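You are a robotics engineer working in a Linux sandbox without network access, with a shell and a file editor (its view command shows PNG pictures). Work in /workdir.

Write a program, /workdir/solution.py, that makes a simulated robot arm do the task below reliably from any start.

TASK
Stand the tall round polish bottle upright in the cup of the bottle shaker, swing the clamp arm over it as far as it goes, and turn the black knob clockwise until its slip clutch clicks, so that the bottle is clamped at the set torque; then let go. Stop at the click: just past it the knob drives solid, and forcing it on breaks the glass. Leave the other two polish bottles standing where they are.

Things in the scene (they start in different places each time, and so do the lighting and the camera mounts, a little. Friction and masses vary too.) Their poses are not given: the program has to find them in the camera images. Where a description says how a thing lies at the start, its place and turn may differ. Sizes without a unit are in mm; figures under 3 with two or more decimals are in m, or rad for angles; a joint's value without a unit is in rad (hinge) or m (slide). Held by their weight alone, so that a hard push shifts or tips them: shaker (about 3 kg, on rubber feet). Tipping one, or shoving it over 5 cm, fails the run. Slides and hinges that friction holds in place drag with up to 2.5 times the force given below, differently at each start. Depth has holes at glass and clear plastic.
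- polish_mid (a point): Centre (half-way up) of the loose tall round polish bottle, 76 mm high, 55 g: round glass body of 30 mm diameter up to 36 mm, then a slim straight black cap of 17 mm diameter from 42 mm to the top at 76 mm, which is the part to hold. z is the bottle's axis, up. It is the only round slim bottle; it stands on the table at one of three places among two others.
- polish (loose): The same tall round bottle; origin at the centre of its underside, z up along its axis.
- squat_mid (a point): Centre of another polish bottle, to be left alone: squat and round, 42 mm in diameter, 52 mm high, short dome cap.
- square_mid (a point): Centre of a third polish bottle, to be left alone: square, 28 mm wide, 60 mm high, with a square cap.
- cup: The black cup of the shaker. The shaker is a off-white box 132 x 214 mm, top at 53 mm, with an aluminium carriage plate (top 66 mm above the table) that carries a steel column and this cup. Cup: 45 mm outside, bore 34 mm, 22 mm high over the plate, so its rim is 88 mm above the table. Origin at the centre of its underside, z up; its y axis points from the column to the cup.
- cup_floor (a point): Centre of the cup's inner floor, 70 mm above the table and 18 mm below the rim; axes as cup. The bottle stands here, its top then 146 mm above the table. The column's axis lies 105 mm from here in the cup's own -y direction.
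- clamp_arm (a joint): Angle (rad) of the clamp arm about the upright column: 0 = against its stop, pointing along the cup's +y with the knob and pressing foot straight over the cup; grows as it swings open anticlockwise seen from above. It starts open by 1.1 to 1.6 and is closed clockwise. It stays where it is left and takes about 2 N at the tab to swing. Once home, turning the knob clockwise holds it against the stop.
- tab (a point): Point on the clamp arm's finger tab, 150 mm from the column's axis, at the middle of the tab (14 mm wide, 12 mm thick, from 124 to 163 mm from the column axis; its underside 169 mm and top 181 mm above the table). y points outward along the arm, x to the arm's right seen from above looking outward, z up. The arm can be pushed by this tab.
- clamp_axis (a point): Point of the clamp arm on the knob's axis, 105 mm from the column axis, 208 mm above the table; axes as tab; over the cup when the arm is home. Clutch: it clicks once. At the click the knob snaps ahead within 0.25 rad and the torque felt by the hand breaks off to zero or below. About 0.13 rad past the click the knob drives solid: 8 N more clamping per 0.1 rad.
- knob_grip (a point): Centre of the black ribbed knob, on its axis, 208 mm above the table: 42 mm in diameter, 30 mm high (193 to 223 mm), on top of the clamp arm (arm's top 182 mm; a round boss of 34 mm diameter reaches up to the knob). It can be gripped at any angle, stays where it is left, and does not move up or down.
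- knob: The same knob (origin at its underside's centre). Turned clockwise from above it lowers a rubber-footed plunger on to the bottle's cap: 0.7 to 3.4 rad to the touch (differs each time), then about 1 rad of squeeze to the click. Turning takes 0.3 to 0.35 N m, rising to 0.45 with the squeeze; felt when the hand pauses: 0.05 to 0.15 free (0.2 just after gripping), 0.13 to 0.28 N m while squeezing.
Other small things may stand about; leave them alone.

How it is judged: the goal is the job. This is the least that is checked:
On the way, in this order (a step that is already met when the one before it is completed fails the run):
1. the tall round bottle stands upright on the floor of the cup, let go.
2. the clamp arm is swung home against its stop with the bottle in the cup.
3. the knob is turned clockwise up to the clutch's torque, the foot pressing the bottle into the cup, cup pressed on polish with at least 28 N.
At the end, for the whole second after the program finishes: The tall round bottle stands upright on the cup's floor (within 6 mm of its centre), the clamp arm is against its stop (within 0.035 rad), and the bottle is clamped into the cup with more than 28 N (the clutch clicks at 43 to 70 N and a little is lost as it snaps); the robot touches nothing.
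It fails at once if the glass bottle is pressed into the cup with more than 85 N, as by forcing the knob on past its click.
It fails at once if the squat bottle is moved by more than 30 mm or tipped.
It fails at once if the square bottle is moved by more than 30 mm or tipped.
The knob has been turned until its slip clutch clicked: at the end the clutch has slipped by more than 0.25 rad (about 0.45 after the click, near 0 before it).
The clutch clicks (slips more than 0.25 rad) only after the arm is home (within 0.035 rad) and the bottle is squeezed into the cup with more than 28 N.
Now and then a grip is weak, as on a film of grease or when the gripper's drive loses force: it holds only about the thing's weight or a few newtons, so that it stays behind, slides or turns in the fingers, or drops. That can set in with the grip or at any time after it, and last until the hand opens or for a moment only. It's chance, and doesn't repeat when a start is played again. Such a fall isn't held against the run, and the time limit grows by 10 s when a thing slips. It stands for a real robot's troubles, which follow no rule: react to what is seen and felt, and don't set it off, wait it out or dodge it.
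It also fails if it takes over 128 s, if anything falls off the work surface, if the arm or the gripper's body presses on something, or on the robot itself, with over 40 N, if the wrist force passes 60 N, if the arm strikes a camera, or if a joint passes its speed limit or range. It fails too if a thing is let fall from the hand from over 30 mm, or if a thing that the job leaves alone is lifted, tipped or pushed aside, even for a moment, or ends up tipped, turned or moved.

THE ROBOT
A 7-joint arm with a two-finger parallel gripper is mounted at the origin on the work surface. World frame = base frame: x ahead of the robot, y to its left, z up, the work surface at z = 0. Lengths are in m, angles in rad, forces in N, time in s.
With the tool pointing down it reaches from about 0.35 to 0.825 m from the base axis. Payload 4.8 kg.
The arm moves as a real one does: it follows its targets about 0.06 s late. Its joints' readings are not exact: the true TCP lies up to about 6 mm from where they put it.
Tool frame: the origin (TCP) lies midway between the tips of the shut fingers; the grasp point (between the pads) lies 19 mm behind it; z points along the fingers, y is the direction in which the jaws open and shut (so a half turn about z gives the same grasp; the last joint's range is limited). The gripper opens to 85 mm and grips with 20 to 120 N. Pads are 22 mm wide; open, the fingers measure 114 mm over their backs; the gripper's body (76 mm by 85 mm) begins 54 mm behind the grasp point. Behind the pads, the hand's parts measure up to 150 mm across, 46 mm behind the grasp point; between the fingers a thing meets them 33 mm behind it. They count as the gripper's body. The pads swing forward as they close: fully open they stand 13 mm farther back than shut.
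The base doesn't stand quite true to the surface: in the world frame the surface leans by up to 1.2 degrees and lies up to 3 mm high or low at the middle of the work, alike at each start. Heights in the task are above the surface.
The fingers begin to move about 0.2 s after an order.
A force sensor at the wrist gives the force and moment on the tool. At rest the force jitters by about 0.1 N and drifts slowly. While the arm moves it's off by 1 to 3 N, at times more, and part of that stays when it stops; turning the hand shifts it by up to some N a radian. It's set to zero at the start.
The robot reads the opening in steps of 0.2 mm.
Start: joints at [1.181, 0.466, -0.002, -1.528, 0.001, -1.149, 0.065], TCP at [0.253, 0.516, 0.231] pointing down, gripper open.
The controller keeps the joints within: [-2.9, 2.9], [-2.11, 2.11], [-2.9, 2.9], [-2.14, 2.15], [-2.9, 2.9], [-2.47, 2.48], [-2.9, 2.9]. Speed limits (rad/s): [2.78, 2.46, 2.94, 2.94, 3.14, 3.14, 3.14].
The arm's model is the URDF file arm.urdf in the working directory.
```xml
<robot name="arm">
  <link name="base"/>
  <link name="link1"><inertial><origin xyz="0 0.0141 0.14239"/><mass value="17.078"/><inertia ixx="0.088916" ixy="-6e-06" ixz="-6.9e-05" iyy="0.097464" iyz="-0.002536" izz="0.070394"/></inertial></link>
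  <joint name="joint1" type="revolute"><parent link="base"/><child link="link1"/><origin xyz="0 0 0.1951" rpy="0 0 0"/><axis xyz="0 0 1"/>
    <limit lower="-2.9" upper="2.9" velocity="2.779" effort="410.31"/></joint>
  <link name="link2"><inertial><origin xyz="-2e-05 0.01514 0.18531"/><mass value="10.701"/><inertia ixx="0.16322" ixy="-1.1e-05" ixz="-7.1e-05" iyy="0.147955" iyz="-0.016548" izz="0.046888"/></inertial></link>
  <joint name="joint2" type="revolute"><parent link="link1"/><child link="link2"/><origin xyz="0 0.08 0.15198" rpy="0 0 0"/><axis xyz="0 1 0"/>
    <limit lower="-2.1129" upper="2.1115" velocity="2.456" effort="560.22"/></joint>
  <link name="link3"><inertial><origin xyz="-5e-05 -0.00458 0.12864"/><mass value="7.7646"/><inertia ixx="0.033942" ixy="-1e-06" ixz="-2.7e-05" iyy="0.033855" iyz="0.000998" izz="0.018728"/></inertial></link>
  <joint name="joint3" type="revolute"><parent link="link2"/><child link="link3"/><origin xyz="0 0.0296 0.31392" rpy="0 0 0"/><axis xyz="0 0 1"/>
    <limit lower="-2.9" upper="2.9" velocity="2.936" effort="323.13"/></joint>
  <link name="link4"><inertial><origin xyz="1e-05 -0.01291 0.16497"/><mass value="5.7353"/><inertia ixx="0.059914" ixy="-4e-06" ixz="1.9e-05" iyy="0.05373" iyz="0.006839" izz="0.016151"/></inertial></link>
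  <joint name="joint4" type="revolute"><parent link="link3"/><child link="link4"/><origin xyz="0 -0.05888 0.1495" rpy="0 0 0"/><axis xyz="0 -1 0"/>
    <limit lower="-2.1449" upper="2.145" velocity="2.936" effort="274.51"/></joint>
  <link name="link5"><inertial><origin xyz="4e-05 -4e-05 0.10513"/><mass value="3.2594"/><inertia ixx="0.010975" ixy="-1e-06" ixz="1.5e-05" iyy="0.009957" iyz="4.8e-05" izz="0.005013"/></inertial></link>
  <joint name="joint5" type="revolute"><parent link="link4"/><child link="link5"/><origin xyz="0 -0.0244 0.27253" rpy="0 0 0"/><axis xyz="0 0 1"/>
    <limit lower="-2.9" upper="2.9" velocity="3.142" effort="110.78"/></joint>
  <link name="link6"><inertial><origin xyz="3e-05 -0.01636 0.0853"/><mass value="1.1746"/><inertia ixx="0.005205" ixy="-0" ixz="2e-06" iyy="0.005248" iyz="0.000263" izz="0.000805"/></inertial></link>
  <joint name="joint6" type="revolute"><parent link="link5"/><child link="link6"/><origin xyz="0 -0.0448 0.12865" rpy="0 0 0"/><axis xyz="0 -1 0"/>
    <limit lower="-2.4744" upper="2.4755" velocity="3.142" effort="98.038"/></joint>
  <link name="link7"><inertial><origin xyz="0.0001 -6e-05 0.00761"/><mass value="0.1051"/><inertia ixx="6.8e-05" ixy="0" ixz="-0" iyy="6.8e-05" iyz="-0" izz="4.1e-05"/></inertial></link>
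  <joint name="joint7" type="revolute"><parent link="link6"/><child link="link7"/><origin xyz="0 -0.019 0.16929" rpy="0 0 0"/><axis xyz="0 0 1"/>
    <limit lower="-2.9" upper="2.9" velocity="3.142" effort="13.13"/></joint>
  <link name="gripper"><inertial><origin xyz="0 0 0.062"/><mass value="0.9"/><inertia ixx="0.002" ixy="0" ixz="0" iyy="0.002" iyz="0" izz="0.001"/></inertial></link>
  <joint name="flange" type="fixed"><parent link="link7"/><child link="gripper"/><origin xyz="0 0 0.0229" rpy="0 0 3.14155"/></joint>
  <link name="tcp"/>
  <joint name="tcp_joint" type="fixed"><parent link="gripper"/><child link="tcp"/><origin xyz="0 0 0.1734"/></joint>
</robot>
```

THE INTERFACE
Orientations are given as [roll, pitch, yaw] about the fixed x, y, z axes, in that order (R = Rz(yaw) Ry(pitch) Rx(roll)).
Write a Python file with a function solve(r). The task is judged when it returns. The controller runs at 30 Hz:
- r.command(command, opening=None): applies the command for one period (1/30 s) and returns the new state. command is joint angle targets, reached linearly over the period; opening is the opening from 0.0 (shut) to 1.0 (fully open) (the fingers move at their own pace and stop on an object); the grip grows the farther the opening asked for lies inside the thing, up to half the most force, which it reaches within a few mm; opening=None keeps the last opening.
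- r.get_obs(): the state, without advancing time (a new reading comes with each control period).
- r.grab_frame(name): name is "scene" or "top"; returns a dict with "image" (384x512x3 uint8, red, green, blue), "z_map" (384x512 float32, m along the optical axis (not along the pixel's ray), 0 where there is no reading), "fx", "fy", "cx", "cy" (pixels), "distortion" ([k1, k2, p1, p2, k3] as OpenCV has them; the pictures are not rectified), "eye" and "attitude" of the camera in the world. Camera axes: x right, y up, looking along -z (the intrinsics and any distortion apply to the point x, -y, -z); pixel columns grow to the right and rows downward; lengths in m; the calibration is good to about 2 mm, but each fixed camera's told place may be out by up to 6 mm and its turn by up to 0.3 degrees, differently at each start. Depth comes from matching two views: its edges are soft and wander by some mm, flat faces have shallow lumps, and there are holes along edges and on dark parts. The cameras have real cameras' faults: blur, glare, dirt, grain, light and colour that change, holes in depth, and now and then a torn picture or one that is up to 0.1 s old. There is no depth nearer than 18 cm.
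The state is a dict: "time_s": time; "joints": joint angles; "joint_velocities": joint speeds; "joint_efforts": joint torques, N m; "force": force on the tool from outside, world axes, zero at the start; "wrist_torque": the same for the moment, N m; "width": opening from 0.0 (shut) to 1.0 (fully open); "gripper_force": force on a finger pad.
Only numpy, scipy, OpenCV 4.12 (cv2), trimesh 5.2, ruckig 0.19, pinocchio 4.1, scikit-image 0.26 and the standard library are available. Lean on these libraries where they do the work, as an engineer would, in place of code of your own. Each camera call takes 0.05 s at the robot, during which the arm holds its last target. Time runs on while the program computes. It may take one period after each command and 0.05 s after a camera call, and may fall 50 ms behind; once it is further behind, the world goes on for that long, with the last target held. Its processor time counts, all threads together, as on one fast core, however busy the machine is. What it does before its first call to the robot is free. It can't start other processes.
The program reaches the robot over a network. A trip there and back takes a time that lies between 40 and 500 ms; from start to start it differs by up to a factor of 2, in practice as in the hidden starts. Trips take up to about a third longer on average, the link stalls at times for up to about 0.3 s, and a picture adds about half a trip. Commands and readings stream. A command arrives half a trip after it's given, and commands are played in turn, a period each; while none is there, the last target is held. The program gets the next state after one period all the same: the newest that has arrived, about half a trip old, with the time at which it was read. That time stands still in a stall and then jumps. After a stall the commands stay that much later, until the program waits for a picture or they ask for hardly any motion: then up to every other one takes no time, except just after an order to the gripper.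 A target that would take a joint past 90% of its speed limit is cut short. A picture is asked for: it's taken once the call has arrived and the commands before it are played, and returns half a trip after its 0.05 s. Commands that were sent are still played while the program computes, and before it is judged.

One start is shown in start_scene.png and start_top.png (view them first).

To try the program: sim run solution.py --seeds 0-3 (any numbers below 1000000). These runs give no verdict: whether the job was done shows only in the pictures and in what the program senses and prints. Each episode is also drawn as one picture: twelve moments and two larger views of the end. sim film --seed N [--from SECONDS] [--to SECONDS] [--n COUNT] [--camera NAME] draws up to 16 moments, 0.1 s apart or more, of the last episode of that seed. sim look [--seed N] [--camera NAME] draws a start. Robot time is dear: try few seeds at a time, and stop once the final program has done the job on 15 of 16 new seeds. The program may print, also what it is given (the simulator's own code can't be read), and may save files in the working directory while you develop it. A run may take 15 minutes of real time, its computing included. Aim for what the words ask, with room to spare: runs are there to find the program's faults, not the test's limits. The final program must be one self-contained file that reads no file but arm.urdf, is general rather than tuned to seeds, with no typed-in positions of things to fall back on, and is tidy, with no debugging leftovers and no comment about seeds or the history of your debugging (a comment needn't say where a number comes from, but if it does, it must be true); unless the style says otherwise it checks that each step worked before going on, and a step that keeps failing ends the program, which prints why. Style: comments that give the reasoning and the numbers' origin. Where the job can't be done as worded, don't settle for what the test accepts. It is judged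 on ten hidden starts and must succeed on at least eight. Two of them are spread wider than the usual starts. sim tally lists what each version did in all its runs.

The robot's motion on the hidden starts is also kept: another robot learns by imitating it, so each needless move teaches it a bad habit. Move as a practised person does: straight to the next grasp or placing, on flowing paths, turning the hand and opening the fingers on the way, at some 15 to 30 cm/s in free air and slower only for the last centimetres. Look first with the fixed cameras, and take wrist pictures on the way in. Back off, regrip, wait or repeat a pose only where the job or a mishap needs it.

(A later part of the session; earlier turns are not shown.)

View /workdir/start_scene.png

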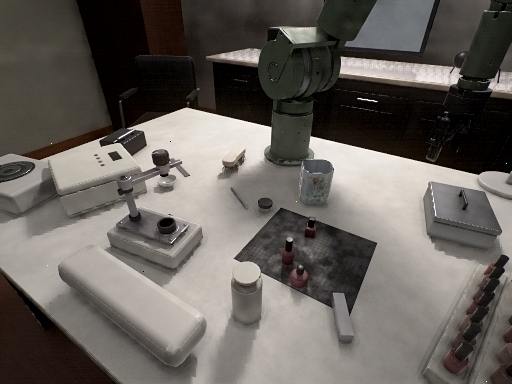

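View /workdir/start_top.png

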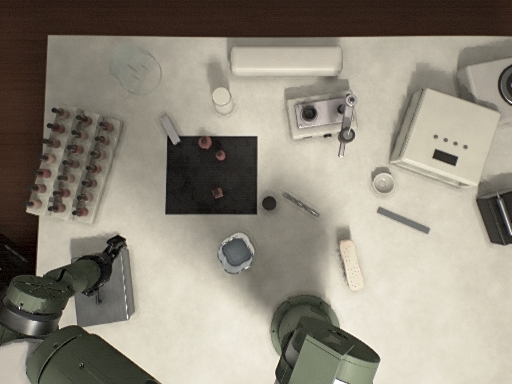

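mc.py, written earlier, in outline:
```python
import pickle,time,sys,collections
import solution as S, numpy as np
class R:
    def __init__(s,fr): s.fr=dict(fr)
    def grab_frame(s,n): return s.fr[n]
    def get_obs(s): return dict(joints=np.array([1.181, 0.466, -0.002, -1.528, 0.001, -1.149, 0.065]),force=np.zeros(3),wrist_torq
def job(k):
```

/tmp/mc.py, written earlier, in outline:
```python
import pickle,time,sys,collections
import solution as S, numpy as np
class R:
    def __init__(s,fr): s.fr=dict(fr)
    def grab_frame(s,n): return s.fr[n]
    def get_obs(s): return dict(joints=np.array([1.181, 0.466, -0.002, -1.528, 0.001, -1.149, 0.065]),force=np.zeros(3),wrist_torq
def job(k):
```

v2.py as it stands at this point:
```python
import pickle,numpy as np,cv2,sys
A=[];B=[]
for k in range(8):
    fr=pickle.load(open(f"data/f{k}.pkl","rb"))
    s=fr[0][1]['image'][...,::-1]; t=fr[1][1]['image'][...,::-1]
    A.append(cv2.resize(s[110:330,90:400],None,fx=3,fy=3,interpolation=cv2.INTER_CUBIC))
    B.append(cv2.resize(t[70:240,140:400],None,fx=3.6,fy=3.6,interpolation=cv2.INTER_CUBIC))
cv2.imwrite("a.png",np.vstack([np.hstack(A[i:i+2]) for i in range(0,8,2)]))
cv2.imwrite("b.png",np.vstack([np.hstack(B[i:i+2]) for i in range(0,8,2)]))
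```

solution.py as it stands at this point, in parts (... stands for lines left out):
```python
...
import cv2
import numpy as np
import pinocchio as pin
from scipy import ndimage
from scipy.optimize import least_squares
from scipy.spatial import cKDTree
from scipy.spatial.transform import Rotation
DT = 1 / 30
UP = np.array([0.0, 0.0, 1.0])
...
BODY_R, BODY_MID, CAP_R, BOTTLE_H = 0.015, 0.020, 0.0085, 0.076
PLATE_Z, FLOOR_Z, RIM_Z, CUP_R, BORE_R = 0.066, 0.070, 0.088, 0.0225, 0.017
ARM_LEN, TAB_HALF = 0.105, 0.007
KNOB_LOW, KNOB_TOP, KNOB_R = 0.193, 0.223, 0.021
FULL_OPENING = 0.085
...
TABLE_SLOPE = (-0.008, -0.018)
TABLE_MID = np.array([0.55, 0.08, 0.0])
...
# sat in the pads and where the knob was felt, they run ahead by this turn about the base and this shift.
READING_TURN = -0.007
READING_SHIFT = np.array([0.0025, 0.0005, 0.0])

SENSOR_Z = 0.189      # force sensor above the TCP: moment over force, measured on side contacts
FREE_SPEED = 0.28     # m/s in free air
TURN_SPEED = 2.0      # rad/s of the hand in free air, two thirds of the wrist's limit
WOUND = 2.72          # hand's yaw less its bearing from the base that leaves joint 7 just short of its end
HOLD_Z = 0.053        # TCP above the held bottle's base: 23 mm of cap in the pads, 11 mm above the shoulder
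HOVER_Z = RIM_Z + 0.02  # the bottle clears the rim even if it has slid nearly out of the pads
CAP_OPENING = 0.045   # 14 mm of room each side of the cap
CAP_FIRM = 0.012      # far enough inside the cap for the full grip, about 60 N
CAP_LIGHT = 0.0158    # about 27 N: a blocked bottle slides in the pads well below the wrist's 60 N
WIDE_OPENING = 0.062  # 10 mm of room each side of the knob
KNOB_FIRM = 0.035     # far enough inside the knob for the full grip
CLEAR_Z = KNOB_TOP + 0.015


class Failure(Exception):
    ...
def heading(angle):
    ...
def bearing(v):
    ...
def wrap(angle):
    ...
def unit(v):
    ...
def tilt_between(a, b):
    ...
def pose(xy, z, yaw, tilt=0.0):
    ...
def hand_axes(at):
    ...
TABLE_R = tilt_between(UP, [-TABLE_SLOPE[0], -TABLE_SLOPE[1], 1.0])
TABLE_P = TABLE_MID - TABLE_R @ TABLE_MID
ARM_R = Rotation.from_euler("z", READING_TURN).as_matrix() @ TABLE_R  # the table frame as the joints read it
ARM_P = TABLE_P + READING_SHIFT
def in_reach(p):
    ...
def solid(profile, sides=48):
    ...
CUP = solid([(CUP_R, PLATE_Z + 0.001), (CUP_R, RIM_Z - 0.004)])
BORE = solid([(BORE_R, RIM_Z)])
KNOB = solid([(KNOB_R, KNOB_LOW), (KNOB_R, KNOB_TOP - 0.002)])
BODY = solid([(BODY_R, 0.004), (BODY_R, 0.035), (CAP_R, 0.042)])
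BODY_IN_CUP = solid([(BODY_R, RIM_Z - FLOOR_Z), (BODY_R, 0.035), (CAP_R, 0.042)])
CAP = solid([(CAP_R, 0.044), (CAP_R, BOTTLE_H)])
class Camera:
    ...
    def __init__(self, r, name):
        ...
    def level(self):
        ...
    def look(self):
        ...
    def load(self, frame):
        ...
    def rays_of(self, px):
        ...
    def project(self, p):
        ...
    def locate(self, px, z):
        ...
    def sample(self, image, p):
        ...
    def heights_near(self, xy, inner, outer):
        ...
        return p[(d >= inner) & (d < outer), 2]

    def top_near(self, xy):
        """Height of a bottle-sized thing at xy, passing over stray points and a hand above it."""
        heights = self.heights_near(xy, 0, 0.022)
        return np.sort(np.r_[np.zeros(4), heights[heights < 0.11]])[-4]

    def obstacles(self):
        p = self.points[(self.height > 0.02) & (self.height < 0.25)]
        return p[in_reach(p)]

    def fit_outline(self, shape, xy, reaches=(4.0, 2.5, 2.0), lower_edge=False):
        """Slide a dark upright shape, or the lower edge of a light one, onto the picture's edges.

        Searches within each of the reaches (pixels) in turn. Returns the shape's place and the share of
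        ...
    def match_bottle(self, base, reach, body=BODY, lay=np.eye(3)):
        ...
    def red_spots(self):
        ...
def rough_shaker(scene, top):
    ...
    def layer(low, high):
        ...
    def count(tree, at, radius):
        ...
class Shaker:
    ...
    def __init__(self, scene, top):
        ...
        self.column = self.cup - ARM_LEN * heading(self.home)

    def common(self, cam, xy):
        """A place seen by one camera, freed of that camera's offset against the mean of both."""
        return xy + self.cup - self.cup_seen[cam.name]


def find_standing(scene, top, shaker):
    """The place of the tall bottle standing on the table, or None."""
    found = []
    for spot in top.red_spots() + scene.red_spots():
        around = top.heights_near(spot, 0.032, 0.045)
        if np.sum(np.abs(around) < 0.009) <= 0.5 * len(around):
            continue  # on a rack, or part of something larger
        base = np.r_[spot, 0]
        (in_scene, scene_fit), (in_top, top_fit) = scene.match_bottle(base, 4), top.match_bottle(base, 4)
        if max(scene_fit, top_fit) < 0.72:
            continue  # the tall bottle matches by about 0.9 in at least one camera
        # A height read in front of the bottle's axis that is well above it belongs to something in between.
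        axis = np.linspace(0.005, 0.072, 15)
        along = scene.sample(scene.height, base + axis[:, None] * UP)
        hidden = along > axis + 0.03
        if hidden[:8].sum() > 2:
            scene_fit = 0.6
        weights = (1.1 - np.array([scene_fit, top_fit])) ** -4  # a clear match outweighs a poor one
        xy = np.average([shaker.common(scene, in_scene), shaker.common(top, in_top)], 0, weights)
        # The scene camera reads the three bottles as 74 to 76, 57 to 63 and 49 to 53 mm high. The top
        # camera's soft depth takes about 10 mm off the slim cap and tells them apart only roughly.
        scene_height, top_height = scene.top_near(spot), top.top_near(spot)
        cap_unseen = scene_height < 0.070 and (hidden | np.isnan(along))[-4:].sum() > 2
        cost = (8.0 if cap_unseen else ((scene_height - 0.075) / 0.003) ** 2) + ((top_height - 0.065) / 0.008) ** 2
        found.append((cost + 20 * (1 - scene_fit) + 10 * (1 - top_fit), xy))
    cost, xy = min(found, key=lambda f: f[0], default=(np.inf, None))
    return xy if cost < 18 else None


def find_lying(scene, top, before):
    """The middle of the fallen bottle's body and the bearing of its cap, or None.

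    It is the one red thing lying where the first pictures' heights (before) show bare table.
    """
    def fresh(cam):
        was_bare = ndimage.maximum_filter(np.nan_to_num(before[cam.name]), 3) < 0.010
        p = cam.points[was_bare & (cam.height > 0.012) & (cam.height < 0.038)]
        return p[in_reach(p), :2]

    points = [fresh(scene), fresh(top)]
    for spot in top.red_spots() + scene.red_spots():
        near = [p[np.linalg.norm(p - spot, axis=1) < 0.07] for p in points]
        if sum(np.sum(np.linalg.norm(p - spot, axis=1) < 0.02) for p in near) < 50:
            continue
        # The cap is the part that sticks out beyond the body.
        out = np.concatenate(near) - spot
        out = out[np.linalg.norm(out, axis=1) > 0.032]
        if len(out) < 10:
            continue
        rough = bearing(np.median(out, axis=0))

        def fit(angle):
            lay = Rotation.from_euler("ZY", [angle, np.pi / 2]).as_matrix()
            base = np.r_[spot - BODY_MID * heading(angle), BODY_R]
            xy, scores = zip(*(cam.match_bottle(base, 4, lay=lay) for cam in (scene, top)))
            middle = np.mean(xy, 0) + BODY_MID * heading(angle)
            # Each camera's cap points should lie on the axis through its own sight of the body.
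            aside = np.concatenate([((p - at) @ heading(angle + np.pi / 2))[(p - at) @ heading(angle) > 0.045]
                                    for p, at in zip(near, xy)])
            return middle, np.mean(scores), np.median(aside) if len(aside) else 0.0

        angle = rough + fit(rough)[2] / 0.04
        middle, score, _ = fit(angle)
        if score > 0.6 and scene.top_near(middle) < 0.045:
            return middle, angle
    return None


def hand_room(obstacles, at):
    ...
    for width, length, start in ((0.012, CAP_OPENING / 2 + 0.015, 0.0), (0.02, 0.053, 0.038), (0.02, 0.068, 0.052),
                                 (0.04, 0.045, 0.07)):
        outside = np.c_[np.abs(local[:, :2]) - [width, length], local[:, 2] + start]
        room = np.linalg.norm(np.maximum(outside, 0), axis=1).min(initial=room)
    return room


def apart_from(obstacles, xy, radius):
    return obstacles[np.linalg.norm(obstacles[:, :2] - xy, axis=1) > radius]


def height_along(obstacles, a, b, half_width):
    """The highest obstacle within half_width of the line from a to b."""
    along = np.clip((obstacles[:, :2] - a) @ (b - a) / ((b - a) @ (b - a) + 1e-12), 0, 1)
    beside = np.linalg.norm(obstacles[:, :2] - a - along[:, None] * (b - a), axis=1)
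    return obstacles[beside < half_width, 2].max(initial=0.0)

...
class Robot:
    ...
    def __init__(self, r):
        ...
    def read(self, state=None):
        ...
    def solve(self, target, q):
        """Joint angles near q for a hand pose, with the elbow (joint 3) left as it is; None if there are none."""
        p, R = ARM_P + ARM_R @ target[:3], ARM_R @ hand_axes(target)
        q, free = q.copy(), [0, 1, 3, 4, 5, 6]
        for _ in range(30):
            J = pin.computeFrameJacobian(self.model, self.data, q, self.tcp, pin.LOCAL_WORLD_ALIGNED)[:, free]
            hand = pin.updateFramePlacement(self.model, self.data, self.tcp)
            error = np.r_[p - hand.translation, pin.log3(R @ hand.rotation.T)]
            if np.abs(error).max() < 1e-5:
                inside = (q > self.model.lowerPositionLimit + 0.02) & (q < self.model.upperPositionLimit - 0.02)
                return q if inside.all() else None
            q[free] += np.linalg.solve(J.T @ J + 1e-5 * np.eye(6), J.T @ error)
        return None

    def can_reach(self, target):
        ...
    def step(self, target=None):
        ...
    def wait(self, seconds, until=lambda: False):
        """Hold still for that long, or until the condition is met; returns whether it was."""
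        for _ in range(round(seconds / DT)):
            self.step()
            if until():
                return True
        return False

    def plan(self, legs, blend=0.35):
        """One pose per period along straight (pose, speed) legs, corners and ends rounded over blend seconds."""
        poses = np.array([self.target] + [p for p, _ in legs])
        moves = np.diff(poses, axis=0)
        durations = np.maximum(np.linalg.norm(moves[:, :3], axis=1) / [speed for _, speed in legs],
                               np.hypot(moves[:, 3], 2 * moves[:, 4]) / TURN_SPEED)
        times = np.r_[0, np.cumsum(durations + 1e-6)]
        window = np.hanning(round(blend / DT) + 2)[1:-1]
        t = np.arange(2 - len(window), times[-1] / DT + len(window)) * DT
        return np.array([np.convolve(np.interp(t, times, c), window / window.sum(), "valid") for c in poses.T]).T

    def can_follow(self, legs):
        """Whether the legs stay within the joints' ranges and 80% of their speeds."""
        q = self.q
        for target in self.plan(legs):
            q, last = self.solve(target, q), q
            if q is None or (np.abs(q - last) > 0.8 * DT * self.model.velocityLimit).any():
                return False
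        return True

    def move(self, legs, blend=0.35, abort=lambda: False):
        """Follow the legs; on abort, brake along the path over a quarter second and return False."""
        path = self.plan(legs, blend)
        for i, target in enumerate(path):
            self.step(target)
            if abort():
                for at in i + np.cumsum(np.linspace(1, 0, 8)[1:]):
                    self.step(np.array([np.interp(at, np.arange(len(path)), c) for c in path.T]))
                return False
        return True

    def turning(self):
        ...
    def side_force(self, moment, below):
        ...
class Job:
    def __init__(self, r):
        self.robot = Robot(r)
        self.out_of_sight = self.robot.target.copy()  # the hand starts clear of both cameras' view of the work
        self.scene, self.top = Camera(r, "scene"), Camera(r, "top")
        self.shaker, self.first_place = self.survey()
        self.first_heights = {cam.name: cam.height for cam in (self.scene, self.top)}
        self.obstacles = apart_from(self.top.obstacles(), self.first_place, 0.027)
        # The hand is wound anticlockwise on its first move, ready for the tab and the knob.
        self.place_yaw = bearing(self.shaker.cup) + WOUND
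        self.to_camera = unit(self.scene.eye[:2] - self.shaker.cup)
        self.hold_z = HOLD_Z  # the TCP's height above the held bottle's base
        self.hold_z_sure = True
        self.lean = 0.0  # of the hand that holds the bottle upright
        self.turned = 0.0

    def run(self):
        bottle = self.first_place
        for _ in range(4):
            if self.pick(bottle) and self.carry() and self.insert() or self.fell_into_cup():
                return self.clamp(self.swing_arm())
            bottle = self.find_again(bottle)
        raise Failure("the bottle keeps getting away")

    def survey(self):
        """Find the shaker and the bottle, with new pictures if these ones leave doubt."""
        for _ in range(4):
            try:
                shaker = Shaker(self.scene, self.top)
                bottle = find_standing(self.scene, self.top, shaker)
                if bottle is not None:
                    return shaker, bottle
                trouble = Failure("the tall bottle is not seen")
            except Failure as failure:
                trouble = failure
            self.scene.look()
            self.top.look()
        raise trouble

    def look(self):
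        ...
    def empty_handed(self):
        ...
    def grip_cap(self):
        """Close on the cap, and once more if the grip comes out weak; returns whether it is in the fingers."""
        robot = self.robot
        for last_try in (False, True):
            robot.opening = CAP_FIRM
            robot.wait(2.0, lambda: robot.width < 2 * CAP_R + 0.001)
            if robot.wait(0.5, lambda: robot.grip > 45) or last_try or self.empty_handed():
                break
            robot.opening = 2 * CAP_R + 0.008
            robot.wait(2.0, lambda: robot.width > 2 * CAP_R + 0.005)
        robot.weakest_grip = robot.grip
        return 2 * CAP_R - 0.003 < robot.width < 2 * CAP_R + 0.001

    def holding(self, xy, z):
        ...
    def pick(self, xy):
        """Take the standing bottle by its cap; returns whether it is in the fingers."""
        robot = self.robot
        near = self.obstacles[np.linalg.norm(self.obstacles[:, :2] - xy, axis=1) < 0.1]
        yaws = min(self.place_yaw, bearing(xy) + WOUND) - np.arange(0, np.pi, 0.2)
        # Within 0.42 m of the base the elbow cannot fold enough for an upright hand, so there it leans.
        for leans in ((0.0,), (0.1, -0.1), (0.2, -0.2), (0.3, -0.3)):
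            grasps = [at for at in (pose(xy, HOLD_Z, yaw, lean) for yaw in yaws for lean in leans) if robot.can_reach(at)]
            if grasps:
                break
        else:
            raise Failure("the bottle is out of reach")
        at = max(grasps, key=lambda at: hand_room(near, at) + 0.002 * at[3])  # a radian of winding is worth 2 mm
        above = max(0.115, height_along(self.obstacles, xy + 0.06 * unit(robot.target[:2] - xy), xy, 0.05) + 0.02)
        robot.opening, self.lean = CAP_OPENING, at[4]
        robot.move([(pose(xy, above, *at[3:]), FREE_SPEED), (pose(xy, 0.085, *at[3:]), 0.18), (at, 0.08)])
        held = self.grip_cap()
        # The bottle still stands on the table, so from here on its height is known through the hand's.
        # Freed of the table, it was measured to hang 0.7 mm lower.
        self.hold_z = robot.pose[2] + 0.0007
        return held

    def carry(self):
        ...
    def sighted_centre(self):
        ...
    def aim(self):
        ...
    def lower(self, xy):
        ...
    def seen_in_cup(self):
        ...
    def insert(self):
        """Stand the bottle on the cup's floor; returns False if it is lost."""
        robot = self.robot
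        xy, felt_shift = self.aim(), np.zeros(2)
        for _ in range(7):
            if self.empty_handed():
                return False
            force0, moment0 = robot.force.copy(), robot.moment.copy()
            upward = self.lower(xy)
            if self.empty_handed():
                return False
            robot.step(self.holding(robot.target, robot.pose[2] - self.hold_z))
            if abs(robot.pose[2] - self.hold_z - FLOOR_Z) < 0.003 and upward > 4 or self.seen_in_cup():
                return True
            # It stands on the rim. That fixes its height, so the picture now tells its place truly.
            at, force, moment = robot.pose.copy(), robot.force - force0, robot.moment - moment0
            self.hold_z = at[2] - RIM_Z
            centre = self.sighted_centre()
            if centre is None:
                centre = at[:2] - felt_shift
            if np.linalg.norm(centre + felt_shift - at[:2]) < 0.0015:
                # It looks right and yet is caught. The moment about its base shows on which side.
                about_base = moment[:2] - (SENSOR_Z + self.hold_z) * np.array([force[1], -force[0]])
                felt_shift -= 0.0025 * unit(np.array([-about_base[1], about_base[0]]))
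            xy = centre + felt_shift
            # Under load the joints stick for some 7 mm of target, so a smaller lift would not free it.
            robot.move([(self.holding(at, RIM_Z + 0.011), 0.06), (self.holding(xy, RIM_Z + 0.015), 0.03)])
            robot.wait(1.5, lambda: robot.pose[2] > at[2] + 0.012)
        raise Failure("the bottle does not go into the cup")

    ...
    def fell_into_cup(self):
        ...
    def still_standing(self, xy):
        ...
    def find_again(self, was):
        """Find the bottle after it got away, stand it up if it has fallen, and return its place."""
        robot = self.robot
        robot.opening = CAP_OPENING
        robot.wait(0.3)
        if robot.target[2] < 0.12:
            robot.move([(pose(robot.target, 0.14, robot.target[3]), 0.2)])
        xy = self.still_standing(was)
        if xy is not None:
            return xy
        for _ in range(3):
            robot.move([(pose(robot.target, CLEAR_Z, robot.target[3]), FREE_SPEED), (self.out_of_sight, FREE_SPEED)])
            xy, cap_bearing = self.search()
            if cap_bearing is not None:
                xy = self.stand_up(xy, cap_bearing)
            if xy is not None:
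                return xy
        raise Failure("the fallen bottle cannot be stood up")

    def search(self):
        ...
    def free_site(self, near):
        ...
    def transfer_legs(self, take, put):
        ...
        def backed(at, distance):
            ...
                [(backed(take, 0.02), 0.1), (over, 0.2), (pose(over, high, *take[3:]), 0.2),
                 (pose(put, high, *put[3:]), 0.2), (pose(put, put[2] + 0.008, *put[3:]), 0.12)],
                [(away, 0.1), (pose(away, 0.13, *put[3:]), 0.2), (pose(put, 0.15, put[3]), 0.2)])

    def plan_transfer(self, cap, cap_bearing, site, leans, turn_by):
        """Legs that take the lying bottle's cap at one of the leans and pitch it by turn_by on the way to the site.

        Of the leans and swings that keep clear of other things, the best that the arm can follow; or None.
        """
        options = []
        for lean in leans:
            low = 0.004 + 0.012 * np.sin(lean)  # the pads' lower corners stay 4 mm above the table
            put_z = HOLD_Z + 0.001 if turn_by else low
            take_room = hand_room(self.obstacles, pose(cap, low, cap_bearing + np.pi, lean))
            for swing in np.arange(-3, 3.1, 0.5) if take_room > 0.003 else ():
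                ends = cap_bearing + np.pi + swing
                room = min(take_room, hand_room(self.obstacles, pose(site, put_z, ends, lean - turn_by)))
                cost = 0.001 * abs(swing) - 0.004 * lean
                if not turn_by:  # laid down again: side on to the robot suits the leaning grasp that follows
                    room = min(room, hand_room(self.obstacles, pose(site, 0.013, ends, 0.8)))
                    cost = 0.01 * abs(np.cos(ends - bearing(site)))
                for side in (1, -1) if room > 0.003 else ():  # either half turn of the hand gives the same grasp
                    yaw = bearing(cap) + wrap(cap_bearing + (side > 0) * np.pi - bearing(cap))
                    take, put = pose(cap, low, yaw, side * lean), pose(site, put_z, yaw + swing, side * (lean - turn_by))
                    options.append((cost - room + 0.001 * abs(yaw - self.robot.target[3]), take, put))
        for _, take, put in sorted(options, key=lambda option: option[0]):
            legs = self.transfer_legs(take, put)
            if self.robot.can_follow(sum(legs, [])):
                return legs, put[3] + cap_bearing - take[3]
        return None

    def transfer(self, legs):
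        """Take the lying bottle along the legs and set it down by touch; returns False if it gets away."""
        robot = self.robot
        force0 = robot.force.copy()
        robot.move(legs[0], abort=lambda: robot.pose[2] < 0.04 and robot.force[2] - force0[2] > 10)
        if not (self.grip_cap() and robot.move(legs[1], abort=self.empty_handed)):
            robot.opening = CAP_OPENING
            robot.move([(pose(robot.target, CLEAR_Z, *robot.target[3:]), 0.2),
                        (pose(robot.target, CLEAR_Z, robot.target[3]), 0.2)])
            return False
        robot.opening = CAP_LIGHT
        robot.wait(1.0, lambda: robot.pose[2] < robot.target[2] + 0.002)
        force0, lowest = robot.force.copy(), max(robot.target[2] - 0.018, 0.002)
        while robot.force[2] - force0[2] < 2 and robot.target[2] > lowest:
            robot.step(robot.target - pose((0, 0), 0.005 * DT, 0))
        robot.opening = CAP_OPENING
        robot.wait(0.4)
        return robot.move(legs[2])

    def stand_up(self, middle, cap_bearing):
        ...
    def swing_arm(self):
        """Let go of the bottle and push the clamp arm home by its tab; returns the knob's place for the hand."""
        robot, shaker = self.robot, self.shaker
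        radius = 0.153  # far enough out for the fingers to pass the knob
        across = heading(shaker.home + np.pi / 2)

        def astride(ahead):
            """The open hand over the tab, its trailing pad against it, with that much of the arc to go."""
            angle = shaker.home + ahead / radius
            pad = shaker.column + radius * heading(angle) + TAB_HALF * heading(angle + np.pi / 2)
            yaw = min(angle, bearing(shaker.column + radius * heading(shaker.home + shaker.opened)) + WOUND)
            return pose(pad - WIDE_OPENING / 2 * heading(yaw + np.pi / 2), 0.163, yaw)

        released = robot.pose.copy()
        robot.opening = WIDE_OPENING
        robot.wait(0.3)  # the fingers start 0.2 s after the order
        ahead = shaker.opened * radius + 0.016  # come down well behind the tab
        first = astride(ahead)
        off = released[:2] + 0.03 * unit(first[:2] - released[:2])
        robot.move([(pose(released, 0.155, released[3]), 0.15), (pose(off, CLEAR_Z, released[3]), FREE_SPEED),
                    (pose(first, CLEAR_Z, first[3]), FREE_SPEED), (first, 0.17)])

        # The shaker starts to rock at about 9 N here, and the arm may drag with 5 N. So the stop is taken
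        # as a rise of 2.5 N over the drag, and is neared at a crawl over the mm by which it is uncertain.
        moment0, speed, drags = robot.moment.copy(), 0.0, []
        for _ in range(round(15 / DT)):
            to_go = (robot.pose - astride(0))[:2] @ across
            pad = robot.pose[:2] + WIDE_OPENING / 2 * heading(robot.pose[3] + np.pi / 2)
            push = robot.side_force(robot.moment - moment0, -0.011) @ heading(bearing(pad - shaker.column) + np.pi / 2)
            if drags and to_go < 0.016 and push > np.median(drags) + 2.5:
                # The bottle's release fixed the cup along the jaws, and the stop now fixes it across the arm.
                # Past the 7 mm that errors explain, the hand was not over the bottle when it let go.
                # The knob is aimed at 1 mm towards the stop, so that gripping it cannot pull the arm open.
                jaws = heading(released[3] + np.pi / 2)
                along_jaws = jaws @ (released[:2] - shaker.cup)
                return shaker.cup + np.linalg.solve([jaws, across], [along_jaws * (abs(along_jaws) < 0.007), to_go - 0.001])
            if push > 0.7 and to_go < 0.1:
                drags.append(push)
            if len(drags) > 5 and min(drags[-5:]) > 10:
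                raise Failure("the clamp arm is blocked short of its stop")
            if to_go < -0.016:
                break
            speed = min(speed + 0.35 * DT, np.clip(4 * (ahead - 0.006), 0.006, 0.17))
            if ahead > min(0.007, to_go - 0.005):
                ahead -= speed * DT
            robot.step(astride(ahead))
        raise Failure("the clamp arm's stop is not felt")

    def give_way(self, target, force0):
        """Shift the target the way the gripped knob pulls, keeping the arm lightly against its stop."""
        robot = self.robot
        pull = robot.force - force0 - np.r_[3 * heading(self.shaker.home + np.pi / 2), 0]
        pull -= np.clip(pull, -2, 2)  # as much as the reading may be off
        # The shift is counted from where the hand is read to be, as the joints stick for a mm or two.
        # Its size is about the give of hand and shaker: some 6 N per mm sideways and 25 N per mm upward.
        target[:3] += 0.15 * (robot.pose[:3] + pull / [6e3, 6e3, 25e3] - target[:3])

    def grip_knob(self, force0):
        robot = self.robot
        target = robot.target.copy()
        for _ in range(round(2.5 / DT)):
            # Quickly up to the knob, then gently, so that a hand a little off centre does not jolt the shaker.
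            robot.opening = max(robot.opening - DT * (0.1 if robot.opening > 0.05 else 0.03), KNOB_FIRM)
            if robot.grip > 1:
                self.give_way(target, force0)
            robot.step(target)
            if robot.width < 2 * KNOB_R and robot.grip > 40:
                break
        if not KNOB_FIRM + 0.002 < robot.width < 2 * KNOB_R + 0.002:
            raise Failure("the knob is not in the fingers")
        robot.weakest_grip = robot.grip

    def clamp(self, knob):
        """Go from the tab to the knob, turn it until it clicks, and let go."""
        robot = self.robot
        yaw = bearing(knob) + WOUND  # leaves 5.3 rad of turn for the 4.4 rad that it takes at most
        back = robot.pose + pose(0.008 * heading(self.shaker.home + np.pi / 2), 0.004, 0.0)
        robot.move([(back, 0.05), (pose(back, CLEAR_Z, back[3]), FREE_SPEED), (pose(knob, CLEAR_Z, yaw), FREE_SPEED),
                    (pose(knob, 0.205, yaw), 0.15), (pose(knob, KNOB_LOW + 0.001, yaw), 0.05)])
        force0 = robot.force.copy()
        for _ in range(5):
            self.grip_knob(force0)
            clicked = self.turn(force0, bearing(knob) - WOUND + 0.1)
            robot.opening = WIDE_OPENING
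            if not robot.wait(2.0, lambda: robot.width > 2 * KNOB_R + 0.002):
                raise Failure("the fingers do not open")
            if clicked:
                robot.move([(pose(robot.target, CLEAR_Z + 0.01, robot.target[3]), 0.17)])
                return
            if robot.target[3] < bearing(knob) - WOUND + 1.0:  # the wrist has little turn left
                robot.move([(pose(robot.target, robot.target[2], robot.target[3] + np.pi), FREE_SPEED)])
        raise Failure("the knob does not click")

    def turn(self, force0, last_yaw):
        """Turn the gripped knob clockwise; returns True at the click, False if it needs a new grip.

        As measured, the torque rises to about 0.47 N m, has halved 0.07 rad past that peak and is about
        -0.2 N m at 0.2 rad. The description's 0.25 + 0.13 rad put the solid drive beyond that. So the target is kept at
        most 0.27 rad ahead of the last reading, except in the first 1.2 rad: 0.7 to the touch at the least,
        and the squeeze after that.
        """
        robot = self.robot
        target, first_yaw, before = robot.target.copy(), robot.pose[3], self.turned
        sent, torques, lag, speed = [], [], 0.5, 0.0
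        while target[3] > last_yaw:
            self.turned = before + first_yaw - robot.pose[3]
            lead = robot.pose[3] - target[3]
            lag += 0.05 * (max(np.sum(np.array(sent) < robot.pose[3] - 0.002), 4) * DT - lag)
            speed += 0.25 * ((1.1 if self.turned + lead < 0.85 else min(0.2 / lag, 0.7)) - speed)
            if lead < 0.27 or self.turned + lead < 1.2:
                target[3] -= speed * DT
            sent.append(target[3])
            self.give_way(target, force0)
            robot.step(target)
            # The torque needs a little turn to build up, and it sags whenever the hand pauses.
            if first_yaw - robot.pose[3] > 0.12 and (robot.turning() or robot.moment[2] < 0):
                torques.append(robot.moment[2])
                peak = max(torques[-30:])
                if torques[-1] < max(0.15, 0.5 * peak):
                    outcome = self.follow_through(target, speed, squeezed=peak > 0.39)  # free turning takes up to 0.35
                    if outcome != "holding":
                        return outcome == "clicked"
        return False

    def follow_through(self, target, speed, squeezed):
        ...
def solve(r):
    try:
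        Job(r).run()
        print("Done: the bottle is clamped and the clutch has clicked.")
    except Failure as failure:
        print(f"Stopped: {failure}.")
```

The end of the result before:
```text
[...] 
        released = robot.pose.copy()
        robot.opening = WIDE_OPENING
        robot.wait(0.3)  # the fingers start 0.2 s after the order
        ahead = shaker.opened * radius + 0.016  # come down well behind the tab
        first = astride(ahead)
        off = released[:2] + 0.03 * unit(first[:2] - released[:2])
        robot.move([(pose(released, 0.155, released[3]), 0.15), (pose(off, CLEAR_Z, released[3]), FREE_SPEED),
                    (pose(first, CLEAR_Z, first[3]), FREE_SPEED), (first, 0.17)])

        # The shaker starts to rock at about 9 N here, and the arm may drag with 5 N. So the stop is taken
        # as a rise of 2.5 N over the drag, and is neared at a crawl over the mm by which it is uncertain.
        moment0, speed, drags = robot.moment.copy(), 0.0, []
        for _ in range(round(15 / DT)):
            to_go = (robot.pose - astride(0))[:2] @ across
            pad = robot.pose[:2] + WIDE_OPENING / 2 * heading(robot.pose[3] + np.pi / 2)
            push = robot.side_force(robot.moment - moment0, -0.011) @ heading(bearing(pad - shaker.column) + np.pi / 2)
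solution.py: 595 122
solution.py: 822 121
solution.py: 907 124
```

```bash
cd /workdir; python - <<'E'
exec(open('/workdir/ed.py').read())
rep('''def find_standing(scene, top, shaker):
    """The place of the tall bottle standing on the table, or None."""
    found = []
''','''def find_standing(scene, top, shaker, margin=0.0):
    """The place of the tall bottle standing on the table; None if none fits, or none by that margin of misfit."""
    holes = ndimage.binary_erosion(np.isnan(scene.height), np.ones((3, 3)))  # not the thin ones along edges
    found = []
''')
rep('''        axis = np.linspace(0.005, 0.072, 15)
        along = scene.sample(scene.height, base + axis[:, None] * UP)
        hidden = along > axis + 0.03
''','''        axis = base + np.linspace(0.005, 0.072, 15)[:, None] * UP
        hidden = scene.sample(scene.height, axis) > axis[:, 2] + 0.03
''')
between("        cap_unseen =","def find_lying",'''        cap_unseen = scene_height < 0.070 and (hidden | scene.sample(holes, axis))[-4:].sum() > 2
        misfit = 8.0 if cap_unseen else ((scene_height - 0.075) / 0.003) ** 2
        misfit += ((top_height - 0.065) / 0.008) ** 2 + 20 * (1 - scene_fit) + 10 * (1 - top_fit)
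        found.append((misfit, xy))
    best, xy = min(found, key=lambda f: f[0], default=(np.inf, None))
    rival = any(misfit < best + margin and np.linalg.norm(other - xy) > 0.03 for misfit, other in found)
    return xy if best < 18 and not rival else None  # in plain view the tall one scores under 8, the others 20 up


''')
rep('''        for _ in range(4):
            try:
                shaker = Shaker(self.scene, self.top)
                bottle = find_standing(self.scene, self.top, shaker)
''','''        for margin in (6.0, 6.0, 3.0, 0.0):
            try:
                shaker = Shaker(self.scene, self.top)
                bottle = find_standing(self.scene, self.top, shaker, margin)
''')
rep('''def apart_from(obstacles, xy, radius):
    return obstacles[np.linalg.norm(obstacles[:, :2] - xy, axis=1) > radius]


''','')
rep("self.obstacles = apart_from(self.top.obstacles(), self.first_place, 0.027)","self.obstacles = self.top.obstacles(self.first_place)")
rep('''    def obstacles(self):
        p = self.points[(self.height > 0.02) & (self.height < 0.25)]
        return p[in_reach(p)]''','''    def obstacles(self, bottle):
        """Points on everything that stands on the table, except the bottle at that place."""
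        p = self.points[(self.height > 0.02) & (self.height < 0.25)]
        return p[in_reach(p) & (np.linalg.norm(p[:, :2] - bottle, axis=1) > 0.027)]''')
rep('''    def plan(self, legs, blend=0.35):
        """One pose per period along straight (pose, speed) legs, corners and ends rounded over blend seconds."""''','''    def plan(self, legs):
        """One pose per period along straight (pose, speed) legs, with the corners and ends rounded off."""''')
rep("round(blend / DT)","round(BLEND / DT)")
rep("def move(self, legs, blend=0.35, abort","def move(self, legs, abort")
rep("self.plan(legs, blend)","self.plan(legs)")
rep("WOUND = 2.72 ","BLEND = 0.35          # s over which one leg of a move flows into the next\nWOUND = 2.72 ")
rep("with the elbow (joint 3) left as it is","with the spare joint 3 left as it is")
rep("a blocked bottle slides in the pads well below the wrist's 60 N","a blocked bottle slides in the pads before the wrist's 60 N")
rep('''            grasps = [at for at in (pose(xy, HOLD_Z, yaw, lean) for yaw in yaws for lean in leans) if robot.can_reach(at)]
''','''            grasps = list(filter(robot.can_reach, (pose(xy, HOLD_Z, yaw, lean) for yaw in yaws for lean in leans)))
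''')
rep('''                    take, put = pose(cap, low, yaw, side * lean), pose(site, put_z, yaw + swing, side * (lean - turn_by))
''','''                    take = pose(cap, low, yaw, side * lean)
                    put = pose(site, put_z, yaw + swing, side * (lean - turn_by))
''')
rep('''        Of the leans and swings that keep clear of other things, the best that the arm can follow; or None.
''','''        Of the leans and swings that keep clear of other things, takes the best that the arm can follow.
        Returns the legs and the cap's bearing at the site, or None.
''')
between("        moment0, speed, drags =","            if push > 0.7",'''        speed, drags = 0.0, []
        for _ in range(round(15 / DT)):
            to_go = (robot.pose - astride(0))[:2] @ across
            pad = robot.pose[:2] + WIDE_OPENING / 2 * heading(robot.pose[3] + np.pi / 2)
            push = robot.side_force(robot.moment, -0.011) @ heading(bearing(pad - shaker.column) + np.pi / 2)
            # A stop that comes unusually early has to show itself more plainly.
            if drags and to_go < 0.016 and push > np.median(drags) + (2.5 if to_go < 0.006 else 4):
                return self.knob_place(released, to_go)
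''')
rep('''    def give_way(self, target, force0):''','''    def knob_place(self, released, stop):
        """The knob's place by touch: the bottle's release fixed it along the jaws, and the stop across the arm."""
        jaws, across = heading(released[3] + np.pi / 2), heading(self.shaker.home + np.pi / 2)
        along_jaws = jaws @ (released[:2] - self.shaker.cup)
        if abs(along_jaws) > 0.007:
            along_jaws = 0.0  # more than errors explain: the bottle dropped in before the hand was over the cup
        # Aim 1 mm towards the stop, so that gripping the knob does not pull the arm open.
        return self.shaker.cup + np.linalg.solve([jaws, across], [along_jaws, stop - 0.001])

    def give_way(self, target, force0):''')
rep('''    def grip_knob(self, force0):
        robot = self.robot
        target = robot.target.copy()
''','''    def grip_knob(self):
        """Close on the knob; returns the force reading from just before the touch, as a zero."""
        robot = self.robot
        target, force0 = robot.target.copy(), robot.force
''')
rep('''            if robot.grip > 1:
                self.give_way(target, force0)
''','''            if robot.grip > 1:
                self.give_way(target, force0)
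            elif robot.width > 0.052:
                force0 = robot.force
''')
rep('''        robot.weakest_grip = robot.grip

    def clamp''','''        robot.weakest_grip = robot.grip
        return force0

    def clamp''')
rep('''        force0 = robot.force.copy()
        for _ in range(5):
            self.grip_knob(force0)
            clicked = self.turn(force0, bearing(knob) - WOUND + 0.1)
''','''        for _ in range(5):
            clicked = self.turn(self.grip_knob(), bearing(knob) - WOUND + 0.1)
''')
rep('''                return
            if robot.target[3] < bearing(knob)''','''                return
            print("The knob needs a new grip.")
            if robot.target[3] < bearing(knob)''')
rep('''                    outcome = self.follow_through(target, speed, squeezed=peak > 0.39)  # free turning takes up to 0.35
''','''                    squeezed = peak > 0.39  # free turning takes up to 0.35 N m
                    outcome = self.follow_through(target, speed, squeezed)
''')
rep('''            lag += 0.05''','''            # The readings lag by as many periods as there are targets that they have not yet reached.
            lag += 0.05''')
rep('''            # It stands on the rim. That''','''            print("The bottle caught on the cup's rim; lining it up again.")
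            # It stands on the rim. That''')
rep('''            bottle = self.find_again(bottle)
''','''            print("The bottle got away; looking for it.")
            bottle = self.find_again(bottle)
''')
rep('''        self.turned = 0.0

''','''        self.turned = 0.0  # the hand's turn with the knob so far

''')
rep('''        Job(r).run()
        print("Done: the bottle is clamped and the clutch has clicked.")''','''        job = Job(r)
        job.run()
        print(f"Done: the bottle is clamped; the clutch clicked after {job.turned:.1f} rad.")''')
rep('''        robot.wait(0.3)
        if robot.target[2] < 0.12:''','''        robot.wait(0.3)  # the fingers start 0.2 s after the order
        if robot.target[2] < 0.12:''')
rep('''        bottle = self.first_place
        for _ in range(4):
            if self.pick(bottle) and self.carry() and self.insert() or self.fell_into_cup():
                return self.clamp(self.swing_arm())
''','''        bottle = self.first_place
        for _ in range(4):
            if (self.pick(bottle) and self.carry() and self.insert()) or self.fell_into_cup():
                self.clamp(self.swing_arm())
                return
''')
rep("if abs(robot.pose[2] - self.hold_z - FLOOR_Z) < 0.003 and upward > 4 or self","if (abs(robot.pose[2] - self.hold_z - FLOOR_Z) < 0.003 and upward > 4) or self")
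save()
E
sed 's/^    best, xy = min(found, key.*/&\n    print(round(float(best)),round(float(min(m for m,o in found if np.linalg.norm(o-xy)>.03))),end=" | ")/' solution.py > /tmp/solution.py; python - <<'E'
import sys;sys.path.insert(0,'/tmp')
import mc,pickle,solution as S
for k in range(22): mc.job(k)
for k in range(8):
  fr=pickle.load(open(f'data/f{k}.pkl','rb'))
  for j in(0,2,4): S.Job(mc.R(fr[j:j+2]))
E
echo; awk 'length>120{print FNR" "length}' solution.py; python -m pyflakes solution.py 2>&1 | head; sed -n '/# ---- the clamp/,$p' solution.py
```

```text
2 20 | 5 30 | 2 30 | 1 38 | 10 35 | 3 36 | 4 54 | 2 47 | 2 31 | 2 30 | 7 31 | 2 34 | 2 30 | 3 44 | 2 35 | 2 36 | 4 37 | 2 31 | 3 36 | 3 36 | 1 40 | 2 37 | 2 41 | 3 40 | 2 36 | 2 20 | 2 25 | 2 27 | 1 38 | 2 46 | 2 36 | 5 30 | 6 21 | 5 23 | 2 30 | 2 42 | 2 41 | 10 35 | 5 32 | 5 37 | 2 31 | 1 52 | 2 26 | 3 36 | 3 39 | 4 32 | 
    # ---- the clamp

    def swing_arm(self):
        """Let go of the bottle and push the clamp arm home by its tab; returns the knob's place for the hand."""
        robot, shaker = self.robot, self.shaker
        radius = 0.153  # far enough out for the fingers to pass the knob
        across = heading(shaker.home + np.pi / 2)

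        def astride(ahead):
            """The open hand over the tab, its trailing pad against it, with that much of the arc to go."""
            angle = shaker.home + ahead / radius
            pad = shaker.column + radius * heading(angle) + TAB_HALF * heading(angle + np.pi / 2)
            yaw = min(angle, bearing(shaker.column + radius * heading(shaker.home + shaker.opened)) + WOUND)
            return pose(pad - WIDE_OPENING / 2 * heading(yaw + np.pi / 2), 0.163, yaw)

        released = robot.pose.copy()
        robot.opening = WIDE_OPENING
        robot.wait(0.3)  # the fingers start 0.2 s after the order
        ahead = shaker.opened * radius + 0.016  # come down well behind the tab
        first = astride(ahead)
        off = released[:2] + 0.03 * unit(first[:2] - released[:2])
        robot.move([(pose(released, 0.155, released[3]), 0.15), (pose(off, CLEAR_Z, released[3]), FREE_SPEED),
                    (pose(first, CLEAR_Z, first[3]), FREE_SPEED), (first, 0.17)])

        # The shaker starts to rock at about 9 N here, and the arm may drag with 5 N. So the stop is taken
        # as a rise of 2.5 N over the drag, and is neared at a crawl over the mm by which it is uncertain.
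        speed, drags = 0.0, []
        for _ in range(round(15 / DT)):
            to_go = (robot.pose - astride(0))[:2] @ across
            pad = robot.pose[:2] + WIDE_OPENING / 2 * heading(robot.pose[3] + np.pi / 2)
            push = robot.side_force(robot.moment, -0.011) @ heading(bearing(pad - shaker.column) + np.pi / 2)
            # A stop that comes unusually early has to show itself more plainly.
            if drags and to_go < 0.016 and push > np.median(drags) + (2.5 if to_go < 0.006 else 4):
                return self.knob_place(released, to_go)
            if push > 0.7 and to_go < 0.1:
                drags.append(push)
            if len(drags) > 5 and min(drags[-5:]) > 10:
                raise Failure("the clamp arm is blocked short of its stop")
            if to_go < -0.016:
                break
            speed = min(speed + 0.35 * DT, np.clip(4 * (ahead - 0.006), 0.006, 0.17))
            if ahead > min(0.007, to_go - 0.005):
                ahead -= speed * DT
            robot.step(astride(ahead))
        raise Failure("the clamp arm's stop is not felt")

    def knob_place(self, released, stop):
        """The knob's place by touch: the bottle's release fixed it along the jaws, and the stop across the arm."""
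        jaws, across = heading(released[3] + np.pi / 2), heading(self.shaker.home + np.pi / 2)
        along_jaws = jaws @ (released[:2] - self.shaker.cup)
        if abs(along_jaws) > 0.007:
            along_jaws = 0.0  # more than errors explain: the bottle dropped in before the hand was over the cup
        # Aim 1 mm towards the stop, so that gripping the knob does not pull the arm open.
        return self.shaker.cup + np.linalg.solve([jaws, across], [along_jaws, stop - 0.001])

    def give_way(self, target, force0):
        """Shift the target the way the gripped knob pulls, keeping the arm lightly against its stop."""
        robot = self.robot
        pull = robot.force - force0 - np.r_[3 * heading(self.shaker.home + np.pi / 2), 0]
        pull -= np.clip(pull, -2, 2)  # as much as the reading may be off
        # The shift is counted from where the hand is read to be, as the joints stick for a mm or two.
        # Its size is about the give of hand and shaker: some 6 N per mm sideways and 25 N per mm upward.
        target[:3] += 0.15 * (robot.pose[:3] + pull / [6e3, 6e3, 25e3] - target[:3])

    def grip_knob(self):
        """Close on the knob; returns the force reading from just before the touch, as a zero."""
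        robot = self.robot
        target, force0 = robot.target.copy(), robot.force
        for _ in range(round(2.5 / DT)):
            # Quickly up to the knob, then gently, so that a hand a little off centre does not jolt the shaker.
            robot.opening = max(robot.opening - DT * (0.1 if robot.opening > 0.05 else 0.03), KNOB_FIRM)
            if robot.grip > 1:
                self.give_way(target, force0)
            elif robot.width > 0.052:
                force0 = robot.force
            robot.step(target)
            if robot.width < 2 * KNOB_R and robot.grip > 40:
                break
        if not KNOB_FIRM + 0.002 < robot.width < 2 * KNOB_R + 0.002:
            raise Failure("the knob is not in the fingers")
        robot.weakest_grip = robot.grip
        return force0

    def clamp(self, knob):
        """Go from the tab to the knob, turn it until it clicks, and let go."""
        robot = self.robot
        yaw = bearing(knob) + WOUND  # leaves 5.3 rad of turn for the 4.4 rad that it takes at most
        back = robot.pose + pose(0.008 * heading(self.shaker.home + np.pi / 2), 0.004, 0.0)
        robot.move([(back, 0.05), (pose(back, CLEAR_Z, back[3]), FREE_SPEED), (pose(knob, CLEAR_Z, yaw), FREE_SPEED),
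                    (pose(knob, 0.205, yaw), 0.15), (pose(knob, KNOB_LOW + 0.001, yaw), 0.05)])
        for _ in range(5):
            clicked = self.turn(self.grip_knob(), bearing(knob) - WOUND + 0.1)
            robot.opening = WIDE_OPENING
            if not robot.wait(2.0, lambda: robot.width > 2 * KNOB_R + 0.002):
                raise Failure("the fingers do not open")
            if clicked:
                robot.move([(pose(robot.target, CLEAR_Z + 0.01, robot.target[3]), 0.17)])
                return
            print("The knob needs a new grip.")
            if robot.target[3] < bearing(knob) - WOUND + 1.0:  # the wrist has little turn left
                robot.move([(pose(robot.target, robot.target[2], robot.target[3] + np.pi), FREE_SPEED)])
        raise Failure("the knob does not click")

    def turn(self, force0, last_yaw):
        """Turn the gripped knob clockwise; returns True at the click, False if it needs a new grip.

        As measured, the torque rises to about 0.47 N m, has halved 0.07 rad past that peak and is about
        -0.2 N m at 0.2 rad. The description's 0.25 + 0.13 rad put the solid drive beyond that. So the target is kept at
        most 0.27 rad ahead of the last reading, except in the first 1.2 rad: 0.7 to the touch at the least,
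        and the squeeze after that.
        """
        robot = self.robot
        target, first_yaw, before = robot.target.copy(), robot.pose[3], self.turned
        sent, torques, lag, speed = [], [], 0.5, 0.0
        while target[3] > last_yaw:
            self.turned = before + first_yaw - robot.pose[3]
            lead = robot.pose[3] - target[3]
            # The readings lag by as many periods as there are targets that they have not yet reached.
            lag += 0.05 * (max(np.sum(np.array(sent) < robot.pose[3] - 0.002), 4) * DT - lag)
            speed += 0.25 * ((1.1 if self.turned + lead < 0.85 else min(0.2 / lag, 0.7)) - speed)
            if lead < 0.27 or self.turned + lead < 1.2:
                target[3] -= speed * DT
            sent.append(target[3])
            self.give_way(target, force0)
            robot.step(target)
            # The torque needs a little turn to build up, and it sags whenever the hand pauses.
            if first_yaw - robot.pose[3] > 0.12 and (robot.turning() or robot.moment[2] < 0):
                torques.append(robot.moment[2])
                peak = max(torques[-30:])
                if torques[-1] < max(0.15, 0.5 * peak):
                    squeezed = peak > 0.39  # free turning takes up to 0.35 N m
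                    outcome = self.follow_through(target, speed, squeezed)
                    if outcome != "holding":
                        return outcome == "clicked"
        return False

    def follow_through(self, target, speed, squeezed):
        """Turn a little past a break in the torque to tell its cause: "clicked", "slipping" or "holding" again."""
        robot = self.robot
        goal, lowest, turning = min(target[3], robot.pose[3] - 0.17), np.inf, [robot.moment[2]]
        for _ in range(round(3.0 / DT)):
            target[3] = max(target[3] - speed * DT, goal)
            robot.step(target)
            lowest = min(lowest, robot.moment[2])
            if robot.turning():
                turning.append(robot.moment[2])
            # Slipping pads still drag, so only the clutch can pull the hand ahead.
            if lowest < (-0.08 if squeezed else -0.15) and target[3] == goal:
                return "clicked"
            if robot.pose[3] < goal + 0.01:
                break
        if np.median(turning[-4:]) > 0.2:
            return "holding"
        return "clicked" if squeezed and lowest < 0 and robot.weakest_grip > 35 else "slipping"


def solve(r):
    try:
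        job = Job(r)
        job.run()
        print(f"Done: the bottle is clamped; the clutch clicked after {job.turned:.1f} rad.")
    except Failure as failure:
        print(f"Stopped: {failure}.")
```

```bash
cd /workdir; python - <<'E'
exec(open('/workdir/ed.py').read())
between("        As measured, the torque rises","        robot = self.robot\n        target, first_yaw",'''        As measured, the torque rises to about 0.47 N m, has halved 0.07 rad past that peak, and is about
        -0.2 N m at 0.2 rad. The description's 0.25 + 0.13 rad put the solid drive well beyond that. So the
        target is kept at most 0.27 rad ahead of the last reading, except in the first 1.2 rad, which is less
        than the shortest turn to the touch and the squeeze together.
        """
''')
rep("        while target[3] > last_yaw:\n","        while robot.pose[3] > last_yaw + 0.02:\n")
rep("                target[3] -= speed * DT\n            sent.append","                target[3] = max(target[3] - speed * DT, min(last_yaw, target[3]))\n            sent.append")
rep("bearing(knob) - WOUND + 0.1)","bearing(knob) - WOUND + 0.3)")
rep("leaves 5.3 rad of turn","leaves 5.1 rad of turn")
rep("robot.target[3] < bearing(knob) - WOUND + 1.0:","robot.target[3] < bearing(knob) - WOUND + 1.2:")
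save()
E
sim run solution.py --seeds 100-107
```

```text
seed 100: stopped at 11.97 s: the force at the wrist passed 60 N (11.97 s, 0.05 s of it while the program computed)
  peaks (forces smoothed over 0.04 s; joint_speed as a share of its limit): {'wrist_N': 60.61, 'joint_speed': 0.41}
seed 101: ran (23.17 s, 0.07 s of it while the program computed)
  peaks (forces smoothed over 0.04 s; joint_speed as a share of its limit): {'wrist_N': 22.05, 'joint_speed': 0.68}
  printed:
    Done: the bottle is clamped; the clutch clicked after 1.5 rad.
seed 102: ran (26.38 s, 0.08 s of it while the program computed)
  peaks (forces smoothed over 0.04 s; joint_speed as a share of its limit): {'wrist_N': 26.13, 'joint_speed': 0.67}
  printed:
    Done: the bottle is clamped; the clutch clicked after 2.7 rad.
seed 103: stopped at 11.22 s: the force at the wrist passed 60 N (11.22 s, 0.07 s of it while the program computed)
  peaks (forces smoothed over 0.04 s; joint_speed as a share of its limit): {'wrist_N': 61.29, 'joint_speed': 0.52}
seed 104: ran (23.87 s, 0.1 s of it while the program computed)
  peaks (forces smoothed over 0.04 s; joint_speed as a share of its limit): {'wrist_N': 29.1, 'joint_speed': 0.67}
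  printed:
    Done: the bottle is clamped; the clutch clicked after 1.9 rad.
seed 105: ran (28.91 s, 0.07 s of it while the program computed)
  peaks (forces smoothed over 0.04 s; joint_speed as a share of its limit): {'wrist_N': 31.76, 'joint_speed': 0.67}
  printed:
    Done: the bottle is clamped; the clutch clicked after 3.4 rad.
seed 106: ran (30.63 s, 0.07 s of it while the program computed)
  peaks (forces smoothed over 0.04 s; joint_speed as a share of its limit): {'wrist_N': 42.95, 'joint_speed': 0.67}
  printed:
    Done: the bottle is clamped; the clutch clicked after 3.6 rad.
seed 107: ran (35.63 s, 0.09 s of it while the program computed)
  peaks (forces smoothed over 0.04 s; joint_speed as a share of its limit): {'wrist_N': 34.31, 'joint_speed': 0.69}
  printed:
    The bottle got away; looking for it.
    Done: the bottle is clamped; the clutch clicked after 3.7 rad.
seed 100 drawn, picture: /workdir/pics/film_39_100.png
seed 101 drawn, picture: /workdir/pics/film_39_101.png
seed 102 drawn, picture: /workdir/pics/film_39_102.png
seed 103 drawn, picture: /workdir/pics/film_39_103.png
seed 104 drawn, picture: /workdir/pics/film_39_104.png
seed 105 drawn, picture: /workdir/pics/film_39_105.png
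seed 106 drawn, picture: /workdir/pics/film_39_106.png
seed 107 drawn, picture: /workdir/pics/film_39_107.png
8 run
```

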